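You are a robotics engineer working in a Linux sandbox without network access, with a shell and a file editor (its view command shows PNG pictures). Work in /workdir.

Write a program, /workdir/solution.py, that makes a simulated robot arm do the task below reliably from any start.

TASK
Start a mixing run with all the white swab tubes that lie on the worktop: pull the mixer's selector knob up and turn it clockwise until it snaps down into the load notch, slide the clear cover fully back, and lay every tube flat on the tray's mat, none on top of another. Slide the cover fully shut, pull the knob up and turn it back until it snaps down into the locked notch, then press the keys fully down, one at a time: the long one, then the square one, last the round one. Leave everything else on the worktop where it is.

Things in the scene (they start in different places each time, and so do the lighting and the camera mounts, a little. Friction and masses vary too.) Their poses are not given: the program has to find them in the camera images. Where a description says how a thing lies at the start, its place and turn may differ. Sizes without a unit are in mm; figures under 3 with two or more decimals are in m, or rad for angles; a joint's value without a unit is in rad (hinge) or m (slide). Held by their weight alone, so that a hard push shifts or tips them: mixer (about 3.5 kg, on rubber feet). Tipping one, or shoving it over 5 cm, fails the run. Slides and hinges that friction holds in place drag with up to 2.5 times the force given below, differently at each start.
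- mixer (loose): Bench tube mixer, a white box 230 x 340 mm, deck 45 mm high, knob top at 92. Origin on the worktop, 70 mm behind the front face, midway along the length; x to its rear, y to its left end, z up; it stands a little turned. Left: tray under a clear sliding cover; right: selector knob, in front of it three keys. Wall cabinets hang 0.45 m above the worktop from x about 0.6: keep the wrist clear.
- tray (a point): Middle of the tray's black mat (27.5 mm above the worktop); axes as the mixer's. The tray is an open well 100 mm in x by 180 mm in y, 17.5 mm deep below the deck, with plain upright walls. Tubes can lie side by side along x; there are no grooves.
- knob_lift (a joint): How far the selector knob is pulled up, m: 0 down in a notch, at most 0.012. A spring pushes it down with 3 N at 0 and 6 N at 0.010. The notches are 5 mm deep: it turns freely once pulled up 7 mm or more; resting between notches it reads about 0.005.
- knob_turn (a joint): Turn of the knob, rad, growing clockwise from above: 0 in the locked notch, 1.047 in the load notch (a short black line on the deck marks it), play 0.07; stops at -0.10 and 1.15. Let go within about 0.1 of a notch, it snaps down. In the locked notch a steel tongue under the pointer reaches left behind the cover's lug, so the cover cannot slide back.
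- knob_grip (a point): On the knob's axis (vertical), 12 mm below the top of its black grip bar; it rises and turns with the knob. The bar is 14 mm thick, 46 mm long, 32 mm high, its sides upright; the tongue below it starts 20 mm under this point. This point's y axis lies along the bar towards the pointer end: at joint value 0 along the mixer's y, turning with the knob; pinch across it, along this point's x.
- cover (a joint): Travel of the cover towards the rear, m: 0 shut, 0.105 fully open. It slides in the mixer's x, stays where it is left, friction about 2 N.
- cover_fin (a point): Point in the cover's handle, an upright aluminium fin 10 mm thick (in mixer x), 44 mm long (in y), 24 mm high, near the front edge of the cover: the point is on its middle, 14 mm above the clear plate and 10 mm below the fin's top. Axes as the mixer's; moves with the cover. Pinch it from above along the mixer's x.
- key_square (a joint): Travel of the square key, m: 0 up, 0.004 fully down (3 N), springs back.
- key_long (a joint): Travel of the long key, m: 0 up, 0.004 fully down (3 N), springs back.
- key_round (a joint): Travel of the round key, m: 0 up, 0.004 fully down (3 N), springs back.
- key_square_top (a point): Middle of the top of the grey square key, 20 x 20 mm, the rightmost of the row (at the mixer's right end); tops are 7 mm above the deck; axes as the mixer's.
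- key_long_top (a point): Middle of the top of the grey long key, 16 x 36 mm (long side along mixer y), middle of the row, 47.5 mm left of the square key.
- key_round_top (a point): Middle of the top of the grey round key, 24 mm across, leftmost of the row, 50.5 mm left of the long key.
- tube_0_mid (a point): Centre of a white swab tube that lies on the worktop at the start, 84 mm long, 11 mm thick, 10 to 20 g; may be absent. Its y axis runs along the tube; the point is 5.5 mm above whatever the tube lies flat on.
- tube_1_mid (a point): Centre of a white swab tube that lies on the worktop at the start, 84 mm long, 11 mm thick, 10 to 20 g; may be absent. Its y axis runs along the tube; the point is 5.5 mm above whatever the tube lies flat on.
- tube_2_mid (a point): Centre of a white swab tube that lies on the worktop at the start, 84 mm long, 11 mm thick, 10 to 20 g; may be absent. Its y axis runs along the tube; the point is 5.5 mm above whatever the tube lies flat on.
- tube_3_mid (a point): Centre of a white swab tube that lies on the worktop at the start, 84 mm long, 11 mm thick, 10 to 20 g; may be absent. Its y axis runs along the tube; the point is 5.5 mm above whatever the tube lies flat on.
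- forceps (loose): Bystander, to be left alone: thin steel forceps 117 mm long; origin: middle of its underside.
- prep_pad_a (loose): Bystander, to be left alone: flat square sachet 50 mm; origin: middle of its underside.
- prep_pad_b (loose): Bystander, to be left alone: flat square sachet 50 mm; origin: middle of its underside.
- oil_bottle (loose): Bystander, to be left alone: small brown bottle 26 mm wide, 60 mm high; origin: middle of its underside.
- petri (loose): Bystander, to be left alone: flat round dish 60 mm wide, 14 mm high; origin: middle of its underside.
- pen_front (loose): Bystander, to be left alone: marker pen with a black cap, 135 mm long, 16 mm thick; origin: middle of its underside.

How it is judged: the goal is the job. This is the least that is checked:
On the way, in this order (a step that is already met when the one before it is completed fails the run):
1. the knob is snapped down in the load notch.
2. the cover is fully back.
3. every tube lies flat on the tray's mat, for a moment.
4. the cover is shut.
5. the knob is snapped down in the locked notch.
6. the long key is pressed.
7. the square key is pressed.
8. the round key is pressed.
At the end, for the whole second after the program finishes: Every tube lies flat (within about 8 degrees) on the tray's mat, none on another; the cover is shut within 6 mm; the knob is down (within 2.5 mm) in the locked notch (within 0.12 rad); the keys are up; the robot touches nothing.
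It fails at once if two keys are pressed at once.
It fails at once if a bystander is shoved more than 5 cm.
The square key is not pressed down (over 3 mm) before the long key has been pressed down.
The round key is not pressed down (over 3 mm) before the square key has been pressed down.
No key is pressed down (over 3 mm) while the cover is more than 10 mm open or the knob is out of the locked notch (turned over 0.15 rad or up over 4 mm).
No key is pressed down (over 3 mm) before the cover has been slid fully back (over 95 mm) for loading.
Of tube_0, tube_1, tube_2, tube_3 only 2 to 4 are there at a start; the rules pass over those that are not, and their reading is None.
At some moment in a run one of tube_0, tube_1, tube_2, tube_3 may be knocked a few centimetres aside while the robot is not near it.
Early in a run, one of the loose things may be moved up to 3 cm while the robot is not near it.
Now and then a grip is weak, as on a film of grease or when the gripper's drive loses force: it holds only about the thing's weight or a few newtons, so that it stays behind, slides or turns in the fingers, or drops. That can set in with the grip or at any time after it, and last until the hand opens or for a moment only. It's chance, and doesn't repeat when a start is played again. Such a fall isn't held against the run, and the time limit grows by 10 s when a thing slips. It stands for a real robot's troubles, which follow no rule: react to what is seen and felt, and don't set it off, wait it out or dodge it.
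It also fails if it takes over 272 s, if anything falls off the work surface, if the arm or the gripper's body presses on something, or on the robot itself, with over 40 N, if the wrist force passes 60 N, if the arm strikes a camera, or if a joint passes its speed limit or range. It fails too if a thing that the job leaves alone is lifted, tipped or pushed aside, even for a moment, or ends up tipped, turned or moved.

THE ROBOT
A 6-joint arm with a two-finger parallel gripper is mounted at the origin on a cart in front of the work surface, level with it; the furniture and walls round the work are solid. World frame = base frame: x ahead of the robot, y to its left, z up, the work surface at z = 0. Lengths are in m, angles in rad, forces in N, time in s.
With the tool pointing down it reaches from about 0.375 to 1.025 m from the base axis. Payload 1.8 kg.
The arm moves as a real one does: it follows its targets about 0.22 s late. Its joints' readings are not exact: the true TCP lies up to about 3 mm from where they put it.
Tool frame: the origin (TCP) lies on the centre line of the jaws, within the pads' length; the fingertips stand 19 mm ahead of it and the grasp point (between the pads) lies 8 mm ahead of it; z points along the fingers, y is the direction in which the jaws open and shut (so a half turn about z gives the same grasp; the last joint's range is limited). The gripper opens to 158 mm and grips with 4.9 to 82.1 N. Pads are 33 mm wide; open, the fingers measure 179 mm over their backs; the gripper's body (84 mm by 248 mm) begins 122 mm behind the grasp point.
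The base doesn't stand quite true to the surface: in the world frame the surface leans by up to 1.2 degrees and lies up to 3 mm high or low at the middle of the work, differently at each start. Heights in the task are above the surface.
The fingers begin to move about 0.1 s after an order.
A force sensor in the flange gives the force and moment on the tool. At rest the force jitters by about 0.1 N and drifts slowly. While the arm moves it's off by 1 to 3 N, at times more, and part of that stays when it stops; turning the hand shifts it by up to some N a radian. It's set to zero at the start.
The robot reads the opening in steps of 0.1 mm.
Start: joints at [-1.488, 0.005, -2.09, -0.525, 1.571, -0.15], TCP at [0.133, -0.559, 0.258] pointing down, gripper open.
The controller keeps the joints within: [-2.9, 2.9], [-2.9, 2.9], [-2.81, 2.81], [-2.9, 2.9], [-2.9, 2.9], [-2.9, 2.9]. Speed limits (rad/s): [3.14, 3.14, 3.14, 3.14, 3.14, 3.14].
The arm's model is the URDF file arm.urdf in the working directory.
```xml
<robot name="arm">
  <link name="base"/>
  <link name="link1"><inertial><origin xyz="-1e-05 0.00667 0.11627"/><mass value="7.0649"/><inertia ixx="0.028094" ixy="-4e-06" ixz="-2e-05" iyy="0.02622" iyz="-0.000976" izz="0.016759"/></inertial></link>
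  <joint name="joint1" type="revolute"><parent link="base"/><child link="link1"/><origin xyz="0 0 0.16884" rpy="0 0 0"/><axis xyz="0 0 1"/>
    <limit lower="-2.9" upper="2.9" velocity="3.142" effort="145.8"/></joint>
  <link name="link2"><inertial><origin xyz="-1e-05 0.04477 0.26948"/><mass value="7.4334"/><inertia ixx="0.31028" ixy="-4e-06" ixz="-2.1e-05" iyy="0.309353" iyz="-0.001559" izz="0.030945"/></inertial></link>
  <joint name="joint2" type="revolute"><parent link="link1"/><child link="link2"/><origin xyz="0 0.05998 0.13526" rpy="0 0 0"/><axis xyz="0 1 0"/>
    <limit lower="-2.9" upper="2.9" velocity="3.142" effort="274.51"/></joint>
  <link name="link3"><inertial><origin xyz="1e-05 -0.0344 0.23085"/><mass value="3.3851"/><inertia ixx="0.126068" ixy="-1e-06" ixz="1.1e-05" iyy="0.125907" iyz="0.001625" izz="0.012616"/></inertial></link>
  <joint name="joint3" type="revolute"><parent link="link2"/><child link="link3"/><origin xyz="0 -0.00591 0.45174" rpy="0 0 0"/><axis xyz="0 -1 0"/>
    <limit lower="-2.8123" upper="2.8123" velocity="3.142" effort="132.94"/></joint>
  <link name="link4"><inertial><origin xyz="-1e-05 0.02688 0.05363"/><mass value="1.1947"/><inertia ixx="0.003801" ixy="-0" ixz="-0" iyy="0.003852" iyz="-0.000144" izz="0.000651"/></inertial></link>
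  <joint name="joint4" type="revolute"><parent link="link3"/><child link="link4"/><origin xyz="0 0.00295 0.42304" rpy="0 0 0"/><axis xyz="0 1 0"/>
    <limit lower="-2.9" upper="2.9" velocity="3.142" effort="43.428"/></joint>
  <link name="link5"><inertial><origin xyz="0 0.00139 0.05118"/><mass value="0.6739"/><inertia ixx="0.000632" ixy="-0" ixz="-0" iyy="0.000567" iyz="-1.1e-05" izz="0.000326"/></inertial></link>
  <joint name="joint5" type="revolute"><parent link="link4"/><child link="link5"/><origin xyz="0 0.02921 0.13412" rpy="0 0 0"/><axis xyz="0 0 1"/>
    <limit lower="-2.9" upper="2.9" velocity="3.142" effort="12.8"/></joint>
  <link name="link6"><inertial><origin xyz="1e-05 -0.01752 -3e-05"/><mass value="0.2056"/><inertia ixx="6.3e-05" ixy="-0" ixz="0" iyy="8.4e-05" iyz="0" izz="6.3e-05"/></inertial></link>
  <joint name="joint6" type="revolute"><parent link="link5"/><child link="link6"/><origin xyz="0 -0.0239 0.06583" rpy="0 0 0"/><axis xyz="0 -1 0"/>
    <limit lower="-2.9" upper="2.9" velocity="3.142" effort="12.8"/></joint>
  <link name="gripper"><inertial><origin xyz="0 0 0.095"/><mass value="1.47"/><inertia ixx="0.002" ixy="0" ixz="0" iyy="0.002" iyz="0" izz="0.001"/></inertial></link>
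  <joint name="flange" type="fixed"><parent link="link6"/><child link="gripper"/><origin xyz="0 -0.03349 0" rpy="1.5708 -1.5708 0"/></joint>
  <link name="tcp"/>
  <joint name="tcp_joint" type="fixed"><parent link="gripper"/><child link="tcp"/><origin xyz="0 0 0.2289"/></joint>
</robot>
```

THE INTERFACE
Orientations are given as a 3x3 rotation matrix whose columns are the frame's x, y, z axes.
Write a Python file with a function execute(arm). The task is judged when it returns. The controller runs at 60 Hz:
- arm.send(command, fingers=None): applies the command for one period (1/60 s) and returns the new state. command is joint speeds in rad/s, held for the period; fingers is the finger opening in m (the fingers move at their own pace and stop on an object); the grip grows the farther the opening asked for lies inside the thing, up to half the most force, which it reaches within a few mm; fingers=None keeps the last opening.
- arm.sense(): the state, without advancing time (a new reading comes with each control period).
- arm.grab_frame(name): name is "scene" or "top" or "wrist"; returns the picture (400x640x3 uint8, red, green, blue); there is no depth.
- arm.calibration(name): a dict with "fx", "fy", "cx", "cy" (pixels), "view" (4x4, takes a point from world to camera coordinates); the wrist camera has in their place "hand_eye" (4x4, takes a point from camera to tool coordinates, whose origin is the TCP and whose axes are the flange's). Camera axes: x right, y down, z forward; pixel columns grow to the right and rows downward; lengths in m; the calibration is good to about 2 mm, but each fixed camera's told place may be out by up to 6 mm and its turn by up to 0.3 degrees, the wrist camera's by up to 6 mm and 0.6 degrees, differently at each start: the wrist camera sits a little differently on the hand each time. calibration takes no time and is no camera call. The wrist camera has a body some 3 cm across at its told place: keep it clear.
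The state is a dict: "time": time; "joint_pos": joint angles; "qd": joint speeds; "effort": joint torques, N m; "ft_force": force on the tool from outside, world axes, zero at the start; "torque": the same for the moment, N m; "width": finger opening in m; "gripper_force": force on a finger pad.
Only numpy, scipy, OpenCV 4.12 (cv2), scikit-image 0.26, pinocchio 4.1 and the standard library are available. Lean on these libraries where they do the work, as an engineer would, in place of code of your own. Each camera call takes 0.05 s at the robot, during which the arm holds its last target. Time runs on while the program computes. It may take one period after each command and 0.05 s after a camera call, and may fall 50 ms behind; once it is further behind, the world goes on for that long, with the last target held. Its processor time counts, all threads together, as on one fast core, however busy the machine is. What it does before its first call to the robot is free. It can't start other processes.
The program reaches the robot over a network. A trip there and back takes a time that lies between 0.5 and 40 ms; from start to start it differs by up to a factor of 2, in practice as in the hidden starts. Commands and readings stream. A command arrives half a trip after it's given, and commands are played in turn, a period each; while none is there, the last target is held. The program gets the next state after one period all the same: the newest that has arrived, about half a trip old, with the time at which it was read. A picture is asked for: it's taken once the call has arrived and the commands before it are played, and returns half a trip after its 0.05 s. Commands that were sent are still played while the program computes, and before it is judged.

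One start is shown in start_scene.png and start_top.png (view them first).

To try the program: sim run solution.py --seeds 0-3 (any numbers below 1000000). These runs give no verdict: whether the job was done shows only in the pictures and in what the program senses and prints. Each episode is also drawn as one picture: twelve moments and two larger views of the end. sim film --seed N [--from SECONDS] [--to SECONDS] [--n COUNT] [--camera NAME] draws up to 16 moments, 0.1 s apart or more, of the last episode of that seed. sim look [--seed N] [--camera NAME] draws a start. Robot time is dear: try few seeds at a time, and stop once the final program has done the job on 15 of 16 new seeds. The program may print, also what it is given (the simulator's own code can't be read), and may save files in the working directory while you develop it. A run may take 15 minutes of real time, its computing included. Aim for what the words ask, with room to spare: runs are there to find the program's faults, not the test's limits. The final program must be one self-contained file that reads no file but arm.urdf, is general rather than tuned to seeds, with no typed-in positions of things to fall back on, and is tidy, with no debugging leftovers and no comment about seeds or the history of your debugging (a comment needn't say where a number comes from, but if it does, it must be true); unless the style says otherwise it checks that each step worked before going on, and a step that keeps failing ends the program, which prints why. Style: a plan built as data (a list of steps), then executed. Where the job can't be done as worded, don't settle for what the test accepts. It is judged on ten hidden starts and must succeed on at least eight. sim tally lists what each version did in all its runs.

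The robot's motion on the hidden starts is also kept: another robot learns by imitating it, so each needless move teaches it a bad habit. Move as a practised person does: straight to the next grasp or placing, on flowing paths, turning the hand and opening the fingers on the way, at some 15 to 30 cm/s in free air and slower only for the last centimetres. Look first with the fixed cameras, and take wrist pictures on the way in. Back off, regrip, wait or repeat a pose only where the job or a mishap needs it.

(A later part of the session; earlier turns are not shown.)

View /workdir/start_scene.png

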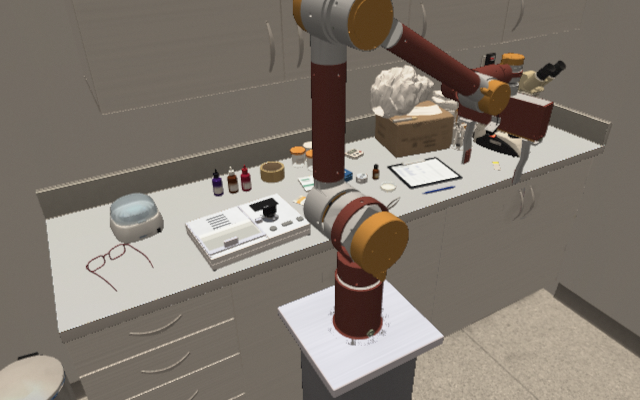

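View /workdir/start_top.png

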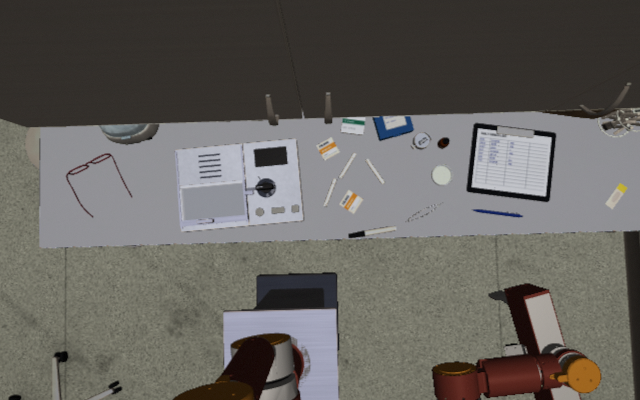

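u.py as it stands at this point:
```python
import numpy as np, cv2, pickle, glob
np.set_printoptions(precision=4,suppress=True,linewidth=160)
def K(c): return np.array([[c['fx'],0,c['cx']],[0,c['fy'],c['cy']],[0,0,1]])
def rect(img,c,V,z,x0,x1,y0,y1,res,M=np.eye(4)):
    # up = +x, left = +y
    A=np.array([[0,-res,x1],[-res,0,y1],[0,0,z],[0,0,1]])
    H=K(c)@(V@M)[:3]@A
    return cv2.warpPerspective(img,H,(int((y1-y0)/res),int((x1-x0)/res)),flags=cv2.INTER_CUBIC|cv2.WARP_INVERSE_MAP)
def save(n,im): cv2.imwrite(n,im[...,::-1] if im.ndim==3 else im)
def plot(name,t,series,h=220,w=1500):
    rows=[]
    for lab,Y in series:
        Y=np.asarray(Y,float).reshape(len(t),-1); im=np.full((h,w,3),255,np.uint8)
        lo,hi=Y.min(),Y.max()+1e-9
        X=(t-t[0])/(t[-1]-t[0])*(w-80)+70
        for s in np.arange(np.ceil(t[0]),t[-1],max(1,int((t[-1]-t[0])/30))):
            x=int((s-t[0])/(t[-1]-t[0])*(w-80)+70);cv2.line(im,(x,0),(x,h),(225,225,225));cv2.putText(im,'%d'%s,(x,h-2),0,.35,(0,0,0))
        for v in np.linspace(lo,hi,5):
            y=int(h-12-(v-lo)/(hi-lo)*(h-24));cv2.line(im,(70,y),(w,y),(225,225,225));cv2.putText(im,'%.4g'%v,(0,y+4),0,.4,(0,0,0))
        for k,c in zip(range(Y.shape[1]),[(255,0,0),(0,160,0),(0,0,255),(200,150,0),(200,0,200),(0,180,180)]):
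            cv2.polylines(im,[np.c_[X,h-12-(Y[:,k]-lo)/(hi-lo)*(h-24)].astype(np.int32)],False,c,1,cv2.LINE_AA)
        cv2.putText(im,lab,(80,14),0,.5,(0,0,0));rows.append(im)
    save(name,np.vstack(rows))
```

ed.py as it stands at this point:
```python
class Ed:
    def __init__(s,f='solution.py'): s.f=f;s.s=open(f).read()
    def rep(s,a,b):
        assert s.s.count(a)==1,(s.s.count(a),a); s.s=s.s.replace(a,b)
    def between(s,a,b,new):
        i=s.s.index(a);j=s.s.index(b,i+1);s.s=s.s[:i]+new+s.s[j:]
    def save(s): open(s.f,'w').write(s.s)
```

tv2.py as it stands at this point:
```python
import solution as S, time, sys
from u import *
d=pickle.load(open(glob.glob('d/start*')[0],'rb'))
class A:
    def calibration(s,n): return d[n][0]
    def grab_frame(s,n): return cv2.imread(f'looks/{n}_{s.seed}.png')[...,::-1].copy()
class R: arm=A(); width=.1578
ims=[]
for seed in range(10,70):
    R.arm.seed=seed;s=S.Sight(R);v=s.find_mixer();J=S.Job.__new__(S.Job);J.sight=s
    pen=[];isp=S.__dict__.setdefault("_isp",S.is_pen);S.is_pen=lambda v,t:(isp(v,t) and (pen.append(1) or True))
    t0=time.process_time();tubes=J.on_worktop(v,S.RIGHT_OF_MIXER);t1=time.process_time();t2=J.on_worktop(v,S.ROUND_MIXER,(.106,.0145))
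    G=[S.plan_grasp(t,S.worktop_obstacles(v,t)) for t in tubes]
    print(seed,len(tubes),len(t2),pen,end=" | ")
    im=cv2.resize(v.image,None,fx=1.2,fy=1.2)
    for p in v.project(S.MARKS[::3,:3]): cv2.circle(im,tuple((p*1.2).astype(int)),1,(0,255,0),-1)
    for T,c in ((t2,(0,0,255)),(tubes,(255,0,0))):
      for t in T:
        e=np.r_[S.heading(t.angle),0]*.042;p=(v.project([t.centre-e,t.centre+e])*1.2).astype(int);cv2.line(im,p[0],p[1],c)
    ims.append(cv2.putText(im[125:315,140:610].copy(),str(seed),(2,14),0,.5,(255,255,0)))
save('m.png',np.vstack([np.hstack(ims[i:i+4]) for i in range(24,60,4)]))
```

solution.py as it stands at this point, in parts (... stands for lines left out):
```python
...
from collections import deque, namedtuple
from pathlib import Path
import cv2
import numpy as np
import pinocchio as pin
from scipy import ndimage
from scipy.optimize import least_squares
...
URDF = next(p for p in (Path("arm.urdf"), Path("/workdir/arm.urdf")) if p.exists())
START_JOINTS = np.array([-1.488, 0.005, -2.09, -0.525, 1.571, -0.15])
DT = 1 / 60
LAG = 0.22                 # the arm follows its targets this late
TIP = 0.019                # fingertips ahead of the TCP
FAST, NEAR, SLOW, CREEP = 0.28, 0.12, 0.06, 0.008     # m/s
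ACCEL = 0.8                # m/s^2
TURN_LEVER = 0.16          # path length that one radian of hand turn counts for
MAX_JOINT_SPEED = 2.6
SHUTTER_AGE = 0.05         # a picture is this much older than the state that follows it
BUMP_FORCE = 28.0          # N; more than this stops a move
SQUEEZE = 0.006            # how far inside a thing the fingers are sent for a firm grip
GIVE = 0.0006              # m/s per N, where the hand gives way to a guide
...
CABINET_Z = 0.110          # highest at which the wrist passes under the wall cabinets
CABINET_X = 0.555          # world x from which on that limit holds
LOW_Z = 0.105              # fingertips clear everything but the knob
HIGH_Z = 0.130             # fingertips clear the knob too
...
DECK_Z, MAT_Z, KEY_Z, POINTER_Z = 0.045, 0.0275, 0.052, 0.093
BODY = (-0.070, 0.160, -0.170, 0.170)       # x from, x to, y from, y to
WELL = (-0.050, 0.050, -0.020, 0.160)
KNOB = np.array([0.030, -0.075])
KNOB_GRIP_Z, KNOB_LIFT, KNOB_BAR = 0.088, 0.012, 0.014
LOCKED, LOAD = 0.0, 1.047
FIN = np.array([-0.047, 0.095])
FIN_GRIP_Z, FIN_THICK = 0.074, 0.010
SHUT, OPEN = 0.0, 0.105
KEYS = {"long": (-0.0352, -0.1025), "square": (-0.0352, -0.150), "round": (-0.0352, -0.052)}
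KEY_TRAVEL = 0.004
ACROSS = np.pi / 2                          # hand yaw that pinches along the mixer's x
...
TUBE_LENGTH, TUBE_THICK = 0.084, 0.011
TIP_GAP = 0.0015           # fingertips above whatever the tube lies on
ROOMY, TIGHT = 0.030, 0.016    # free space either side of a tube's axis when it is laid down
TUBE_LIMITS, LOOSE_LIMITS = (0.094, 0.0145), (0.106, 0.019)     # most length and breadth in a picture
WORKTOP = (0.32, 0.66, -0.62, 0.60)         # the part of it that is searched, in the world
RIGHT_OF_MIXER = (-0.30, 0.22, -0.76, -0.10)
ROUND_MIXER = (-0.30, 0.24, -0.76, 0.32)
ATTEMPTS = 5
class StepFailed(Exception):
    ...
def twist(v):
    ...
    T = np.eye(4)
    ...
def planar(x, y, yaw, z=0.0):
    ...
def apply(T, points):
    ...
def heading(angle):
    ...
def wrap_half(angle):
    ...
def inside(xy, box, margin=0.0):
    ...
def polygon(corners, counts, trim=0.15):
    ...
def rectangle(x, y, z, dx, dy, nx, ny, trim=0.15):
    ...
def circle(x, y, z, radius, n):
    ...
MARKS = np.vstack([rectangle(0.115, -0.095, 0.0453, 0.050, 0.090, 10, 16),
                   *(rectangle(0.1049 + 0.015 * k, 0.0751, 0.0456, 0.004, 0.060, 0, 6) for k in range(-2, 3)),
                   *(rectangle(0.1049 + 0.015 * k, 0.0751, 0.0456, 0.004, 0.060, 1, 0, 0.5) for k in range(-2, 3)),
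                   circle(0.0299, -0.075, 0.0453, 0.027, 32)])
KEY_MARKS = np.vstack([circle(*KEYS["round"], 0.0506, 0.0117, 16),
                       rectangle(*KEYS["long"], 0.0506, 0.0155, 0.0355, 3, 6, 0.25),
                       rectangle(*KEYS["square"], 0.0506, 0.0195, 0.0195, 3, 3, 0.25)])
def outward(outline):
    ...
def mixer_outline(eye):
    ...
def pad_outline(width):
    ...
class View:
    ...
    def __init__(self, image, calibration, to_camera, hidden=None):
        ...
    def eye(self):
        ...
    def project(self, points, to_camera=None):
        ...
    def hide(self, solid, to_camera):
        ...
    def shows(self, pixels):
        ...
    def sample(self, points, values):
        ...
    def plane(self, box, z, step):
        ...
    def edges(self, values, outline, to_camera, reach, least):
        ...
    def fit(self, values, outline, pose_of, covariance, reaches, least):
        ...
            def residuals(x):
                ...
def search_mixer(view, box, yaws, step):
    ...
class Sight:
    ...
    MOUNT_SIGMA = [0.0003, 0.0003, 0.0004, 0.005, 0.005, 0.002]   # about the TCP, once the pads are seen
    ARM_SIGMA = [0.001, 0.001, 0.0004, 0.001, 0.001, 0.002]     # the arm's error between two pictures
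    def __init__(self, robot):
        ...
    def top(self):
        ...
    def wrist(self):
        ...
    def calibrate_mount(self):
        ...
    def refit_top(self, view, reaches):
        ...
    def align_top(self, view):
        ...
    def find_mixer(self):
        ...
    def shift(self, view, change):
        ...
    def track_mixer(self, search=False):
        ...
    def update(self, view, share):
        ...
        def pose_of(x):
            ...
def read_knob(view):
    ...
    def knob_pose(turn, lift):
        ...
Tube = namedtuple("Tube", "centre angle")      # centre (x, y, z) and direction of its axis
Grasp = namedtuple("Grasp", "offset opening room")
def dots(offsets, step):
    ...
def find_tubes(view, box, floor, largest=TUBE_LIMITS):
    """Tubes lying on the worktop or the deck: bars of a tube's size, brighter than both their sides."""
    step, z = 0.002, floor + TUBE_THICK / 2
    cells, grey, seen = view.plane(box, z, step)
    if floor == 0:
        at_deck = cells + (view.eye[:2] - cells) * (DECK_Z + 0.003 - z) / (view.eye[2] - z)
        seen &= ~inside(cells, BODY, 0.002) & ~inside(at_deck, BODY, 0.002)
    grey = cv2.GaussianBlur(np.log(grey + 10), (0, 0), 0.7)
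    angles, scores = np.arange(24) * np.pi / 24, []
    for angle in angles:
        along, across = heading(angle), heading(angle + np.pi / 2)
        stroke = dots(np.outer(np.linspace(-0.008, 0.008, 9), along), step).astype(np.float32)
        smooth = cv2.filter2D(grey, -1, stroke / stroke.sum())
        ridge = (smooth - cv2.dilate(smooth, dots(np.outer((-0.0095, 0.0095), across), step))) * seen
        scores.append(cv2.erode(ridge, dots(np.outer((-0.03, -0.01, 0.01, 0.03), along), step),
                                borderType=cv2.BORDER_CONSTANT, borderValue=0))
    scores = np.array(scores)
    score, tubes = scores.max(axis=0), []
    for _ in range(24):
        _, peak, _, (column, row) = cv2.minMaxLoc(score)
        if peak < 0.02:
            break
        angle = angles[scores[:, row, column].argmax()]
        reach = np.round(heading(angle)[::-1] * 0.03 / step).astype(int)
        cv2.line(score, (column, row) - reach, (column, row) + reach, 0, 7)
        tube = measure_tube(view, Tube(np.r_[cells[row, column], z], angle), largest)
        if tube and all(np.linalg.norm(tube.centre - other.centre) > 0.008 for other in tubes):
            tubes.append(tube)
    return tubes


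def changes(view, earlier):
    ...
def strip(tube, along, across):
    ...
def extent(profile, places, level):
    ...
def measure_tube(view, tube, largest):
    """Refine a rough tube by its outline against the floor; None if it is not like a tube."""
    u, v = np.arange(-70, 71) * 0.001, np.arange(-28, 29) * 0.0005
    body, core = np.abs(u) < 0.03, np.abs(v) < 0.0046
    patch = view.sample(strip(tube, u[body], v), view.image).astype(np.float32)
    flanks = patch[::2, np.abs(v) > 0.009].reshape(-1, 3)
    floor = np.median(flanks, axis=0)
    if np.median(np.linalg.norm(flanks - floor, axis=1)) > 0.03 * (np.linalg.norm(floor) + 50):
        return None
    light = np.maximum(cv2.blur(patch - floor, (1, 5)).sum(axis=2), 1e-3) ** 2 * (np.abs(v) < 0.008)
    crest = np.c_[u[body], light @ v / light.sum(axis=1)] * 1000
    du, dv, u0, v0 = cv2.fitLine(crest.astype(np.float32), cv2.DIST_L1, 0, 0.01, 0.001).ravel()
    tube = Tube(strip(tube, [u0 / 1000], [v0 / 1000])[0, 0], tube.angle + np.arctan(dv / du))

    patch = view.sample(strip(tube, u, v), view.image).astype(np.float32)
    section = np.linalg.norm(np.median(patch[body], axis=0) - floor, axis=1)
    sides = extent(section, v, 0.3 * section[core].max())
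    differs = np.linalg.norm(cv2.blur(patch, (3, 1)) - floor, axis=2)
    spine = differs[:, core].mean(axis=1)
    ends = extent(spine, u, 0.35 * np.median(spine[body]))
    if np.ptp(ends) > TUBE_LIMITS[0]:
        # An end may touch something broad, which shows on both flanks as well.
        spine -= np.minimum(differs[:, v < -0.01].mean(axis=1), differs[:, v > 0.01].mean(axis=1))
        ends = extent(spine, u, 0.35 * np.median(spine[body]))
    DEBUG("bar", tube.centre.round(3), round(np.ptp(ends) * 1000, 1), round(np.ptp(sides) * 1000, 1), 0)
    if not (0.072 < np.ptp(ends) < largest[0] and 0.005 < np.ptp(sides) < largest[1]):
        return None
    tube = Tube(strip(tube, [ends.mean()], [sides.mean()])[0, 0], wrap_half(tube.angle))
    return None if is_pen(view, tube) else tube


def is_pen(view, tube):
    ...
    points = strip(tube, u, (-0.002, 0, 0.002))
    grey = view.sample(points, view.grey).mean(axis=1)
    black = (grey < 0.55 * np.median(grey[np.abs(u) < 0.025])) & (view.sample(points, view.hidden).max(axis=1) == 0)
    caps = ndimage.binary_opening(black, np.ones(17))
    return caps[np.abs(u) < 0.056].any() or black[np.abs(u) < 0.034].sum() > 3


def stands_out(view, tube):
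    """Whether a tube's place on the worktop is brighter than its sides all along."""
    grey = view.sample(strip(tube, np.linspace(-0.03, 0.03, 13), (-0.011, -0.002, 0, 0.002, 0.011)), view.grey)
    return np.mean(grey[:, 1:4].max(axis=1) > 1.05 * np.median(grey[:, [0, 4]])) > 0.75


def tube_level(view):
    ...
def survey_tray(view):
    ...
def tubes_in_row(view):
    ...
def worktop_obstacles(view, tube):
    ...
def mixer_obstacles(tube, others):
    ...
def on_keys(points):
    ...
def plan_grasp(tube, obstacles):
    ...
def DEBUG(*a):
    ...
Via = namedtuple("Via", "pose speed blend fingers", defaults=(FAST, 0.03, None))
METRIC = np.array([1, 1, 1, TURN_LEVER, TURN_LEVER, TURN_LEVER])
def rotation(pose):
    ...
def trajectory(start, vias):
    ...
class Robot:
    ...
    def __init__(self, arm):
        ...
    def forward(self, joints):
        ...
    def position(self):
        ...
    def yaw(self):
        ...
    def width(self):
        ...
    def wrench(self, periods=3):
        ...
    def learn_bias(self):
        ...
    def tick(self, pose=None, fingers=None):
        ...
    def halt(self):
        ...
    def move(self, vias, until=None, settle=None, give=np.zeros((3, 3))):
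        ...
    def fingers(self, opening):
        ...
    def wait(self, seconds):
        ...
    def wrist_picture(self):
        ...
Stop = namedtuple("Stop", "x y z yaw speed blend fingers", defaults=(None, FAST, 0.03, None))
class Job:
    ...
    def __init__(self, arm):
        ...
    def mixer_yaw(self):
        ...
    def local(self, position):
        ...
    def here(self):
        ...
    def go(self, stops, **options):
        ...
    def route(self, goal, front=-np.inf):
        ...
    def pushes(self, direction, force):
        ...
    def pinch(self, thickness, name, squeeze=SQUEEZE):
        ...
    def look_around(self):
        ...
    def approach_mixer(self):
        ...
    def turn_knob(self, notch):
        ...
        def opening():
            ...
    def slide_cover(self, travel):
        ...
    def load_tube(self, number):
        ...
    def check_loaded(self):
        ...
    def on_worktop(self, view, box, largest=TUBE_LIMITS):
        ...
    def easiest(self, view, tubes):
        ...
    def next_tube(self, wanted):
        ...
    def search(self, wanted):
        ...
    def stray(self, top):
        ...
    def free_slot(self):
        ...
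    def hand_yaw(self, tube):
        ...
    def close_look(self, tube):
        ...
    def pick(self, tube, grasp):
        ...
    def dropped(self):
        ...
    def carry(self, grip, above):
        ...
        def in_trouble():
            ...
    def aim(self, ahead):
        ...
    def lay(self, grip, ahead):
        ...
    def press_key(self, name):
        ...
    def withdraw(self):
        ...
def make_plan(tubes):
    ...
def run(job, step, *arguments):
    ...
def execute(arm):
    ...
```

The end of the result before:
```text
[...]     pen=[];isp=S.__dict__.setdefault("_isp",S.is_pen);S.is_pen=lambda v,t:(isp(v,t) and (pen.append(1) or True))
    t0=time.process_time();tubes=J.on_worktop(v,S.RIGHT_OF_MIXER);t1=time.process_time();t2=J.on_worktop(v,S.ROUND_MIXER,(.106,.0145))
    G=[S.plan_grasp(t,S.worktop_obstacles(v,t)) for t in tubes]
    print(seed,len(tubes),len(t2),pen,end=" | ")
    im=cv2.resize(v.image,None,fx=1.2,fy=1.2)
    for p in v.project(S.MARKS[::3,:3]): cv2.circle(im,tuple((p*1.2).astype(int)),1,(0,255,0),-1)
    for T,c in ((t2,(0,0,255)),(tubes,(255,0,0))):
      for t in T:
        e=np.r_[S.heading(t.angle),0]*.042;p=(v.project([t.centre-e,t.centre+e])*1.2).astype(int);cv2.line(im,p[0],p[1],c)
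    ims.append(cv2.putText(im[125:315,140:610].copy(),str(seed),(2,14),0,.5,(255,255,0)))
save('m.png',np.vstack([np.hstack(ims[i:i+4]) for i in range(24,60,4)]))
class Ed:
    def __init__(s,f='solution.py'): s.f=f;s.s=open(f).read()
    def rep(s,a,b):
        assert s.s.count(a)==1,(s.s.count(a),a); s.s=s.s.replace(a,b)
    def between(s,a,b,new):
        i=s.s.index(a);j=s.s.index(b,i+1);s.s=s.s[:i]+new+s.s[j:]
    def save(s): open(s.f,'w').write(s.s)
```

```bash
cd /workdir; cat > tv3.py <<'E'
import solution as S, time, sys
from u import *
d=pickle.load(open(glob.glob('d/start*')[0],'rb'))
class A:
    def calibration(s,n): return d[n][0]
    def grab_frame(s,n): return cv2.imread(f'looks/{n}_{s.seed}.png')[...,::-1].copy()
class R: arm=A(); width=.1578
ims=[]
for seed in map(int,sys.argv[1:]):
    S.DEBUG=lambda *a:None
    R.arm.seed=seed;s=S.Sight(R);v=s.find_mixer();J=S.Job.__new__(S.Job);J.sight=s
    S.DEBUG=print
    print(seed);tubes=J.on_worktop(v,S.RIGHT_OF_MIXER)
    k=4;im=cv2.resize(v.image,None,fx=k,fy=k,interpolation=cv2.INTER_CUBIC)
    for t in tubes:
        print('  ',t)
        e=np.r_[S.heading(t.angle),0]*.042;p=((v.project([t.centre-e,t.centre+e])+.5)*k).astype(int)
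        for q in p: cv2.circle(im,q,3,(255,0,0),-1)
    ims.append(im[125*k-100:315*k-150,300*k:540*k])
save('m.png',np.vstack(ims))
E
OMP_NUM_THREADS=1 python tv3.py 33 37; sed -n 278,314p solution.py
```

View /workdir/m.png

```text
33
bar [-0.03  -0.425  0.006] 83.0 7.5 0
bar [-0.139 -0.447  0.006] 112.0 15.5 0
bar [-0.023 -0.514  0.006] 82.0 13.0 0
bar [ 0.007 -0.307  0.006] 84.0 8.0 0
bar [ 0.211 -0.311  0.006] 86.0 13.5 0
bar [-0.263 -0.47   0.006] 75.0 18.0 0
bar [-0.209 -0.205  0.006] 87.0 14.5 0
bar [-0.288 -0.49   0.006] 71.0 9.0 0
bar [-0.176 -0.147  0.006] 0.0 9.5 0
bar [-0.286 -0.318  0.006] 12.0 8.5 0
bar [-0.234 -0.563  0.006] 60.0 20.5 0
bar [-0.25  -0.435  0.006] 21.0 19.0 0
bar [-0.293 -0.36   0.006] 3.0 5.5 0
   Tube(centre=array([-0.0263, -0.4225,  0.0055]), angle=np.float64(0.6345492065361285))
   Tube(centre=array([-0.0336, -0.5123,  0.0055]), angle=np.float64(0.04347958043217659))
   Tube(centre=array([ 0.0063, -0.3125,  0.0055]), angle=np.float64(1.3885139273260547))
   Tube(centre=array([ 0.1844, -0.3129,  0.0055]), angle=np.float64(0.06924173997486194))
37
bar [-0.104 -0.369  0.006] 84.0 8.5 0
bar [-0.19  -0.469  0.006] 117.0 14.5 0
bar [-0.074 -0.288  0.006] 83.0 9.5 0
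bar [ 0.17  -0.401  0.006] 70.0 16.5 0
bar [-0.202 -0.187  0.006] 40.0 23.0 0
bar [-0.288 -0.369  0.006] 18.0 25.5 0
bar [-0.284 -0.511  0.006] 88.0 16.0 0
bar [-0.231 -0.25   0.006] 92.0 11.0 0
bar [-0.296 -0.704  0.006] 30.0 14.0 0
bar [ 0.032 -0.463  0.006] 52.0 5.5 0
bar [-0.29  -0.292  0.006] 71.0 0.0 0
bar [-0.257 -0.442  0.006] 74.0 23.5 0
bar [-0.195 -0.299  0.006] 90.0 13.5 0
bar [-0.29  -0.631  0.006] 28.0 16.5 0
   Tube(centre=array([-0.1059, -0.3828,  0.0055]), angle=np.float64(1.412213868439646))
   Tube(centre=array([-0.0679, -0.2979,  0.0055]), angle=np.float64(-1.0422092990113128))
   Tube(centre=array([-0.1709, -0.3009,  0.0055]), angle=np.float64(-0.11905723810195923))
    def wrist(self):
        """A wrist picture in the mixer's frame, the hand masked out. It remembers the tool's pose."""
        image, tool = self.robot.wrist_picture()
        view = View(image, self.wrist_calibration, np.linalg.inv(tool @ self.mount) @ self.mixer)
        view.tool = tool
        half = self.robot.width / 2
        profiles = (((0, 0.020), (0.011, 0.020), (0, -0.028), (0.013, -0.028)),
                    ((0, -0.028), (0.013, -0.028), (0.004, -0.060), (0.027, -0.055), (0.004, -0.114), (0.028, -0.114)))
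        solids = [[(x, side * (half + y), z) for x in (-0.018, 0.018) for y, z in profile]
                  for side in (-1, 1) for profile in profiles]
        solids.append([(x, y, -0.114) for x in (-0.1, 0.022) for y in (-0.15, 0.15)])
        for solid in solids:
            view.hide(solid, np.linalg.inv(self.mount))
        return view

    def calibrate_mount(self):
        """Place the wrist camera on the hand from how it sees the open pads."""
        view = View(self.arm.grab_frame("wrist"), self.wrist_calibration, np.linalg.inv(self.mount))
        rgb = view.image.astype(np.float32)
        rgb = cv2.GaussianBlur(rgb, (0, 0), 0.6)
        not_red = -100 * np.clip((rgb[..., 0] - rgb[..., 1]) / (rgb[..., 0] + rgb[..., 1] + 5), 0.08, 0.30)
        outline = pad_outline(self.robot.width)
        x, _, agree = view.fit(not_red, outline, lambda x: np.linalg.inv(planar(*x) @ self.mount),
                               np.diag(np.square([0.005, 0.005, 0.01, 0.005])), (14, 6, 3, 2), 2.0)
        if agree < 0.4 * len(outline):
            raise StepFailed("the wrist camera does not see the finger pads")
        DEBUG('pads', agree, 0,0,0)
        self.mount = planar(*x) @ self.mount

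    def refit_top(self, view, reaches):
        """Where the mixer lies in a top view's frame, given that it is near that frame's origin."""
        x, _, agree = view.fit(view.grey, mixer_outline(view.eye), lambda x: view.to_camera @ planar(*x),
                               np.diag(np.square([0.02, 0.02, 0.05])), reaches, 4.0)
        if agree < 30:
            raise StepFailed("the top camera does not see the mixer")
        return planar(*x)
```

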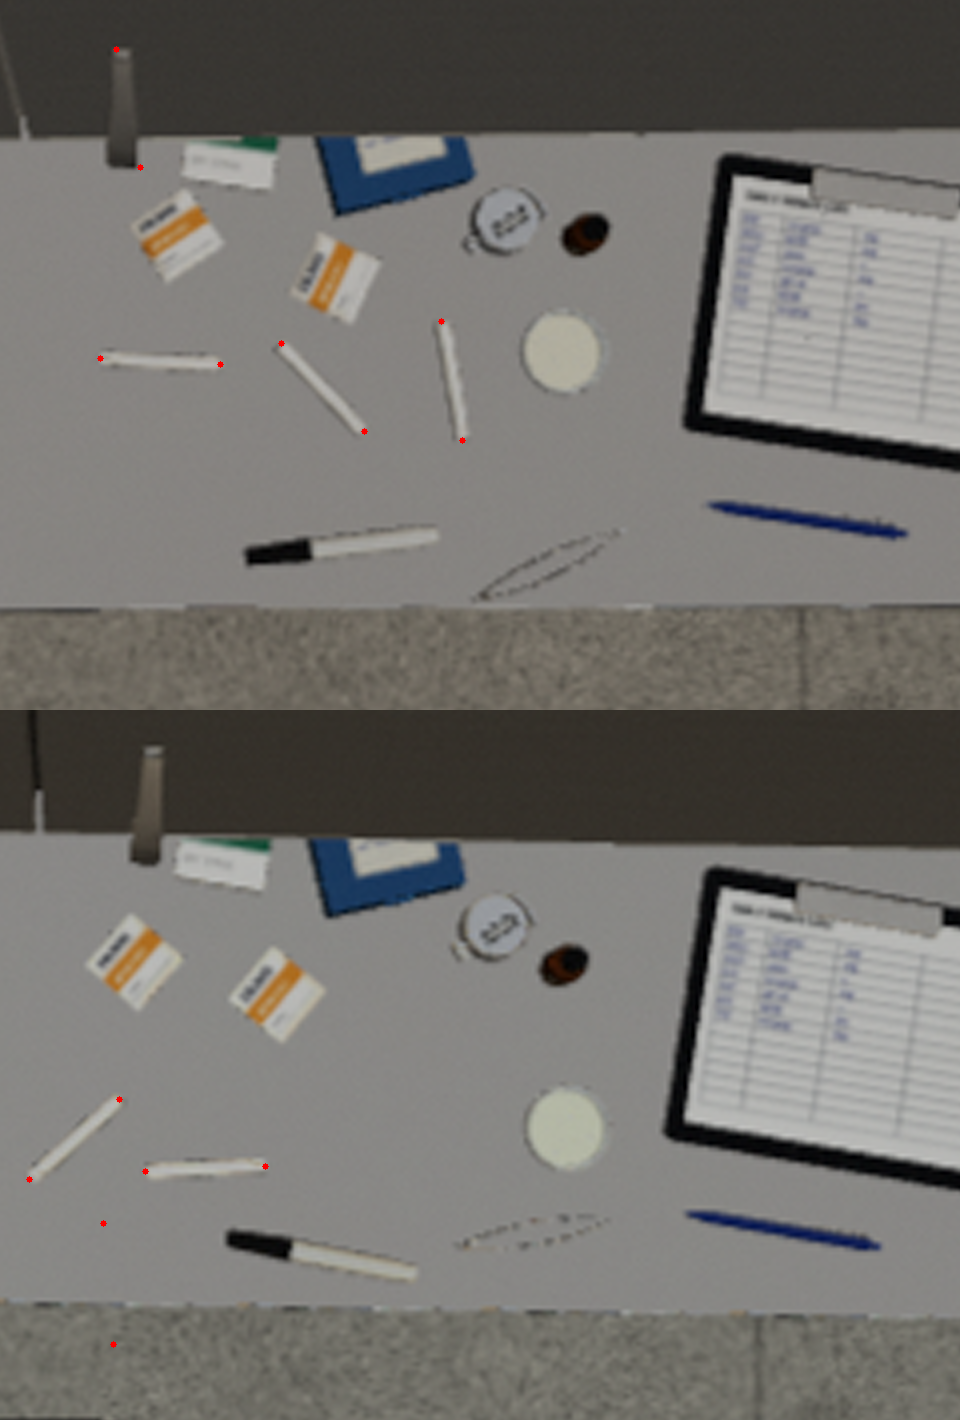

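```bash
cd /workdir; python - <<'E'
from ed import Ed
e=Ed()
e.rep("""    grey = cv2.GaussianBlur(np.log(grey + 10), (0, 0), 0.7)
    angles, scores""","""    dimmest = 0.8 * np.median(grey[seen]) if seen.any() else np.inf
    grey = cv2.GaussianBlur(np.log(grey + 10), (0, 0), 0.7)
    angles, scores""")
e.rep("""        if tube and all(np.linalg.norm(tube.centre - other.centre) > 0.008 for other in tubes):
            tubes.append(tube)""","""        if (tube and stands_out(view, tube, dimmest) and not is_pen(view, tube)
                and all(np.linalg.norm(tube.centre - other.centre) > 0.008 for other in tubes)):
            tubes.append(tube)""")
e.rep("""    tube = Tube(strip(tube, [ends.mean()], [sides.mean()])[0, 0], wrap_half(tube.angle))
    return None if is_pen(view, tube) else tube""","""    return Tube(strip(tube, [ends.mean()], [sides.mean()])[0, 0], wrap_half(tube.angle))""")
e.rep('''def stands_out(view, tube):
    """Whether a tube's place on the worktop is brighter than its sides all along."""''','''def stands_out(view, tube, dimmest=0.0):
    """Whether a tube's place is brighter than its sides, and than `dimmest`, all along."""''')
e.rep("""    return np.mean(grey[:, 1:4].max(axis=1) > 1.05 * np.median(grey[:, [0, 4]])) > 0.75""","""    DEBUG("stand", np.sort(grey[:, 1:4].max(axis=1))[3] / np.median(grey[:, [0, 4]]), np.sort(grey[:, 1:4].max(axis=1))[3] / max(dimmest, 1))
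    return np.mean(grey[:, 1:4].max(axis=1) > max(1.05 * np.median(grey[:, [0, 4]]), dimmest)) > 0.75""")
e.save()
E
OMP_NUM_THREADS=1 python tv3.py 33 37 20| grep -v bar;  OMP_NUM_THREADS=1 python tv2.py; cat t2.py devtail.py; ls d | head -80; ls looks | wc -l
```

```text
33
stand 1.3092865 1.6444424
stand 1.3039612 1.6363513
stand 1.2913043 1.629192
stand 1.2800136 0.6687321
   Tube(centre=array([-0.0263, -0.4225,  0.0055]), angle=np.float64(0.6345492065361285))
   Tube(centre=array([-0.0336, -0.5123,  0.0055]), angle=np.float64(0.04347958043217659))
   Tube(centre=array([ 0.0063, -0.3125,  0.0055]), angle=np.float64(1.3885139273260547))
37
stand 1.3130231 1.6468735
stand 1.3087565 1.6500497
stand 1.0356232 1.0537363
stand 0.9186252 1.146526
   Tube(centre=array([-0.1059, -0.3828,  0.0055]), angle=np.float64(1.412213868439646))
   Tube(centre=array([-0.0679, -0.2979,  0.0055]), angle=np.float64(-1.0422092990113128))
20
stand 1.2453973 1.6058205
stand 1.3153784 1.6827796
   Tube(centre=array([-0.1169, -0.3745,  0.0055]), angle=np.float64(1.344207365892558))
   Tube(centre=array([-0.1007, -0.4778,  0.0055]), angle=np.float64(-0.8558299957042532))
10 4 4 [] | 11 4 4 [] | 12 4 4 [] | 13 2 2 [] | 14 4 4 [] | 15 4 4 [] | 16 4 4 [] | 17 2 2 [] | 18 4 4 [] | 19 3 3 [] | 20 2 2 [] | 21 4 4 [] | 22 4 4 [] | 23 2 2 [] | 24 3 3 [] | 25 2 2 [] | 26 2 2 [] | 27 3 3 [] | 28 2 2 [] | 29 4 4 [] | 30 2 2 [1] | 31 3 3 [] | 32 2 2 [] | 33 3 3 [] | 34 4 4 [] | 35 2 2 [] | 36 3 3 [] | 37 2 2 [] | 38 3 3 [] | 39 2 2 [] | 40 4 4 [] | 41 3 3 [] | 42 2 2 [1, 1] | 43 3 3 [] | 44 4 4 [] | 45 4 4 [] | 46 3 3 [] | 47 4 4 [] | 48 4 4 [] | 49 3 3 [] | 50 2 2 [] | 51 3 3 [] | 52 2 2 [] | 53 4 4 [] | 54 3 3 [] | 55 4 4 [] | 56 2 2 [] | 57 4 4 [] | 58 3 3 [] | 59 2 2 [] | 60 4 4 [] | 61 4 4 [] | 62 2 2 [] | 63 4 4 [] | 64 4 4 [] | 65 3 3 [] | 66 4 4 [] | 67 3 3 [] | 68 2 2 [] | 69 2 2 [] | import solution as S
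from an import *
def view_of(d,p,mixer,mount,age=.05,dq=None):
    n,im,a,b=p[:4]
    class R:
        width=b['width']
        class arm: calibration=staticmethod(lambda n:d['cal'][n]);grab_frame=staticmethod(lambda n:im)
        def wrist_picture():
            sh=1-age/(b['time']-a['time']);return im,fk((1-sh)*a['joint_pos']+sh*b['joint_pos'])
    s=S.Sight(R);s.mixer=mixer;s.mount=mount;return s,(s.wrist() if n=='wrist' else s.top())
if __name__=='__main__':
  ims=[]
  for tag in sys.argv[1:]:
    d=load(tag);W=[p for p in d['pics'] if p[0]=='wrist'];mixer,mount=W[3][4],W[3][5]
    for p in W[1:]:
      print(tag,p[2]['time'],round(p[3]['time']-p[2]['time'],4),'v',((fk(p[3]['joint_pos'])-fk(p[2]['joint_pos']))[:3,3]/(p[3]['time']-p[2]['time'])).round(3))
      for age in (0.05,):
        s,v=view_of(d,p,mixer,mount,age)
        x,c,n=v.fit(v.grey,S.mixer_outline(v.eye),lambda x:v.to_camera@S.twist(x),np.diag([.01]*3+[.03]*3)**2,(8,4,2,2),4.)
        T=S.twist(x);print('   ',age,n,((S.apply(T,[.03,-.075,.045])-[.03,-.075,.045])*1000).round(1),(x[3:]*1000).round(1),(np.sqrt(np.diag(c))[3:]*1000).round(1))
      if len(ims)<9: 
        im=v.image.copy();v.to_camera=v.to_camera@T
        im[cv2.Canny(v.hidden*255,50,100)>0]=(255,255,0)
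        ims.append(im)
      if p is W[3] and len(sys.argv)>2: break
  while len(ims)%3: ims.append(ims[0]*0)
  save('m.png',np.vstack([np.hstack(ims[i:i+3]) for i in range(0,len(ims),3)]))

# ---------------- dev recorder ----------------
import pickle as _p, time as _t, traceback as _tb
_execute=execute
class _Rec:
    def __init__(s,arm): s.arm=arm;s.log=[];s.pics=[];s.job=None;s.msgs=[]
    def calibration(s,n): return s.arm.calibration(n)
    def sense(s): return s.arm.sense()
    def send(s,v,f=None):
        f=_inject(s,f)
        st=s.arm.send(v,f);s.log.append((st,s.job.robot.target.copy(),s.job.sight.mixer,f));return st
    def grab_frame(s,n):
        a=s.arm.sense();im=s.arm.grab_frame(n);s.pics.append((n,im,a,s.arm.sense(),s.job.sight.mixer,s.job.sight.mount));return im
def _inject(r,f): return f
def execute(arm):
    global DEBUG
    r=_Rec(arm);init=Job.__init__
    def i2(self,a): r.job=self;init(self,a)
    Job.__init__=i2
    def DEBUG(*a):
        if a[0]!='bar' or _BARS: r.msgs.append((r.job.robot.state['time'],a))
    import builtins
    globals()['print']=lambda *a:r.msgs.append((r.job.robot.state['time'],('>>>',)+a))
    try: _execute(r)
    except Exception: builtins.print(_tb.format_exc())
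    np.set_printoptions(precision=4,suppress=True,linewidth=200)
    tag='%.0f'%(arm.calibration('top')['view'][0,3]*-1e5)
    builtins.print('tag',tag)
    for t,a in r.msgs: builtins.print('%.2f'%t,*[round(float(x),4) if isinstance(x,float) else x for x in a])
    _p.dump(dict(log=r.log,pics=r.pics,msgs=r.msgs,cal={n:arm.calibration(n) for n in('top','wrist','scene')}),open(f'/workdir/d/r_{tag}.pkl','wb'))
_BARS=False
p1_1799222770.841.pkl
p2_1799222922.973.pkl
p2_1799222923.252.pkl
p2_1799222923.742.pkl
r_11419.pkl
r_11501.pkl
r_11839.pkl
r_12483.pkl
r_14235.pkl
start_1799222635.594.pkl
84
```

```bash
cd /workdir; cat inj.py; (cat solution.py devtail.py inj.py; echo '_DROPS=[-0.13,-0.06]') > dev.py; sim run dev.py --seeds 24 | grep -v -E "lift|pads|study|row|ahead"; cat solution.py devtail.py > dev.py; sim run dev.py --seeds 33,37 | grep -v -E "lift|pads|study|row|ahead"
```

```text
_n=[0,0,None,False]
def _inject(r,f):
    j=r.job
    if f is not None: _n[2]=f
    if _n[1]>0:
        _n[1]-=1; return 0.016 if _n[1] else _n[2]
    if j.robot.state['gripper_force']<5: _n[3]=False
    p=j.local(j.robot.position)
    if j.robot.state['gripper_force']>30 and abs(j.robot.width-.0106)<.0006 and p[1]<-.18 and p[2]<.03: _n[3]=True
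    if _n[3] and _n[0]<len(_DROPS) and p[2]>.08 and p[1]>_DROPS[_n[0]]-.03:
        _n[0]+=1;_n[1]=10;_n[3]=False;r.msgs.append((j.robot.state['time'],('INJECT',p)));return 0.016
    return f
seed 24: ran (79.43 s, 1.18 s of it while the program computed)
  peaks (forces smoothed over 0.04 s; joint_speed as a share of its limit): {'wrist_N': 45.43, 'joint_speed': 0.52}
  printed:
    tag 11419
    0.00 stand 1.2945764 1.6290263
    0.00 stand 1.2926329 1.6253948
    0.00 stand 1.272723 1.5962601
    7.89 knob 1.0267 -0.0003
    12.11 cover 0.1042 0.0099
    12.47 top error [-0.0027  0.0077]
    12.47 stand 1.2859238 1.6183288
    12.47 stand 1.2803909 1.6106416
    12.47 stand 1.2660302 1.5869244
    12.47 stand 1.066388 1.0890412
    12.47 pick [-0.08   -0.2217  0.0055] -1.0 [0.     0.024  0.0175]
    15.36 stand 1.2749243 1.5932862
    15.36 tube [-0.0015  0.0006  0.    ] 0.005
    16.61 touched 0.001
    17.94 INJECT [-0.0364 -0.1594  0.119 ]
    19.04 >>> load_tube 1: the tube slipped out of the fingers
    20.66 stand 1.2912889 1.6971167
    20.66 stand 1.2735509 1.6669112
    20.66 pick [-0.1129 -0.3539  0.0055] -1.0 [0.    0.024 0.027]
    23.19 stand 1.2737386 1.5902803
    23.19 stand 1.2739948 1.595367
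    23.19 tube [-0.0017  0.0007  0.    ] -0.0048
    24.64 touched 0.0001
    26.73 INJECT [-0.0112 -0.0889  0.1302]
    27.82 >>> load_tube 1: the tube slipped out of the fingers
    29.10 stand 1.2924939 1.6949391
    29.10 pick [-0.0417 -0.365   0.0055] 1.43 [0.    0.024 1.   ]
    31.79 stand 1.2772496 1.5938123
    31.79 tube [-0.0015  0.0001  0.    ] -0.0178
    33.19 touched -0.0003
    34.88 >>> load_tube 1: the grip on the tube is weak
    36.01 stand 1.2796721 1.5983515
    36.01 pick [-0.044  -0.3625  0.0055] 1.42 [0.     0.024  0.0085]
    36.52 stand 1.2832974 1.5962452
    36.52 tube [0.0001 0.0006 0.    ] -0.001
    37.88 touched -0.0002
    39.54 >>> load_tube 1: the grip on the tube is weak
    40.69 stand 1.2766294 1.5984817
    40.69 pick [-0.0449 -0.3605  0.0055] 1.42 [0.     0.024  0.0085]
    41.20 stand 1.2793349 1.5984435
    41.20 tube [0.0001 0.0005 0.    ] 0.0029
    42.57 touched -0.0002
    46.70 placed [-0.0017  0.1291  0.049 ] 0.0106
    47.05 known True
    48.42 blob [-0.002  0.13 ] 3.14 0.085 0.011 921
    48.42 stand 1.1923077 1.4903846
    48.42 stand 1.1923077 1.4903846
    48.42 pick [-0.0141 -0.0468  0.0505] -0.66 [ 0.014   0.017  -0.0035]
    53.58 placed [0.0092 0.0941 0.0527] 0.0104
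    53.95 known True
    53.95 stand 1.0244219 1.052462
    55.40 blob [-0.002  0.094] 3.14 0.085 0.011 902
    55.40 blob [-0.002  0.13 ] 3.14 0.085 0.011 922
    55.40 stand 1.1923077 1.4903846
    55.40 stand 1.1904019 1.4903846
    55.40 pick [-0.0105 -0.1133  0.0505] -0.7 [0.026 0.017 0.005]
    58.87 touched 0.046
    61.80 placed [0.0262 0.059  0.0489] 0.0106
    62.15 known True
    66.18 cover 0.0 0.0099
    72.12 knob 0.0005 -0.0003
    73.91 key True 0.0034
    75.47 key True 0.0036
    77.14 key True 0.0033
    78.03 >>> The mixing run is started.
seed 24 drawn, picture: /workdir/pics/film_21_24.png
1 run
seed 33: ran (56.22 s, 0.62 s of it while the program computed)
  peaks (forces smoothed over 0.04 s; joint_speed as a share of its limit): {'wrist_N': 20.13, 'joint_speed': 0.52}
  printed:
    tag 11262
    0.00 stand 1.3087589 1.6415404
    0.00 stand 1.2900044 1.6305329
    0.00 stand 1.3063643 1.6363074
    0.00 stand 1.0404203 1.0259804
    0.00 stand 1.0202945 1.0140389
    7.93 knob 1.0195 0.0005
    12.02 cover 0.104 0.0099
    12.38 top error [-0.0012  0.0013]
    12.38 stand 1.3004085 1.6291388
    12.38 stand 1.293928 1.6205413
    12.38 stand 1.2829722 1.6171561
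    12.38 pick [ 0.0083 -0.3172  0.0055] 1.4 [0.    0.024 1.   ]
    14.81 stand 1.269154 1.5902793
    14.81 tube [0.0006 0.0002 0.    ] 0.0049
    16.02 touched 0.0013
    20.06 placed [-0.0007  0.1292  0.0489] 0.0106
    20.41 known True
    20.41 stand 1.2998168 1.6310245
    20.41 stand 1.2958351 1.6244065
    20.41 stand 1.0413892 1.0259496
    20.41 pick [-0.0236 -0.4281  0.0055] 0.64 [0.     0.024  0.0165]
    23.45 stand 1.2800039 1.6000484
    23.45 tube [0.0008 0.0025 0.    ] -0.0003
    25.10 touched -0.0014
    29.22 placed [0.0004 0.0932 0.0489] 0.0106
    29.57 known True
    29.57 stand 1.3009341 1.6304302
    29.57 pick [-0.0303 -0.5187  0.0055] 0.04 [0.    0.024 1.   ]
    32.77 stand 1.2835472 1.5996606
    32.77 tube [0.0001 0.0005 0.    ] 0.0013
    34.17 touched -0.0016
    38.46 placed [-0.0002  0.0582  0.0488] 0.0106
    38.81 known True
    38.81 stand 1.0349898 1.036289
    43.05 cover 0.0 0.0099
    48.88 knob 0.0109 -0.0007
    50.69 key True 0.0037
    52.27 key True 0.0039
    53.96 key True 0.0036
    54.84 >>> The mixing run is started.
seed 37: ran (47.93 s, 0.88 s of it while the program computed)
  peaks (forces smoothed over 0.04 s; joint_speed as a share of its limit): {'wrist_N': 30.45, 'joint_speed': 0.55}
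  printed:
    tag 13321
    0.00 stand 1.3134539 1.6480055
    0.00 stand 1.3077695 1.6473056
    8.29 knob 1.0248 -0.0002
    12.38 cover 0.1041 0.0099
    12.74 top error [0.0038 0.0018]
    12.74 stand 1.2970499 1.6269498
    12.74 stand 1.2921245 1.6266898
    12.74 stand 0.8854467 1.1036806
    12.74 pick [-0.0828 -0.3107  0.0055] -1.03 [0.    0.024 0.01 ]
    15.82 stand 1.2747606 1.5915534
    15.82 tube [-0.001   0.0011  0.    ] -0.0027
    16.99 touched 0.0018
    20.98 placed [0.0004 0.1294 0.0488] 0.0106
    21.32 known True
    21.32 stand 1.3043184 1.6343337
    21.32 pick [-0.1061 -0.3902  0.0055] 1.42 [0.     0.024  0.0205]
    24.42 stand 1.2825686 1.5969607
    24.42 tube [0.0002 0.0017 0.    ] 0.0129
    26.05 touched -0.0007
    30.24 placed [-0.0003  0.0945  0.0488] 0.0106
    30.61 known True
    34.90 cover 0.0 0.0099
    40.68 knob 0.0026 -0.0005
    42.45 key True 0.003
    43.98 key True 0.0031
    45.60 key True 0.003
    46.47 >>> The mixing run is started.
seed 33 drawn, picture: /workdir/pics/film_23_33.png
seed 37 drawn, picture: /workdir/pics/film_23_37.png
2 run
```

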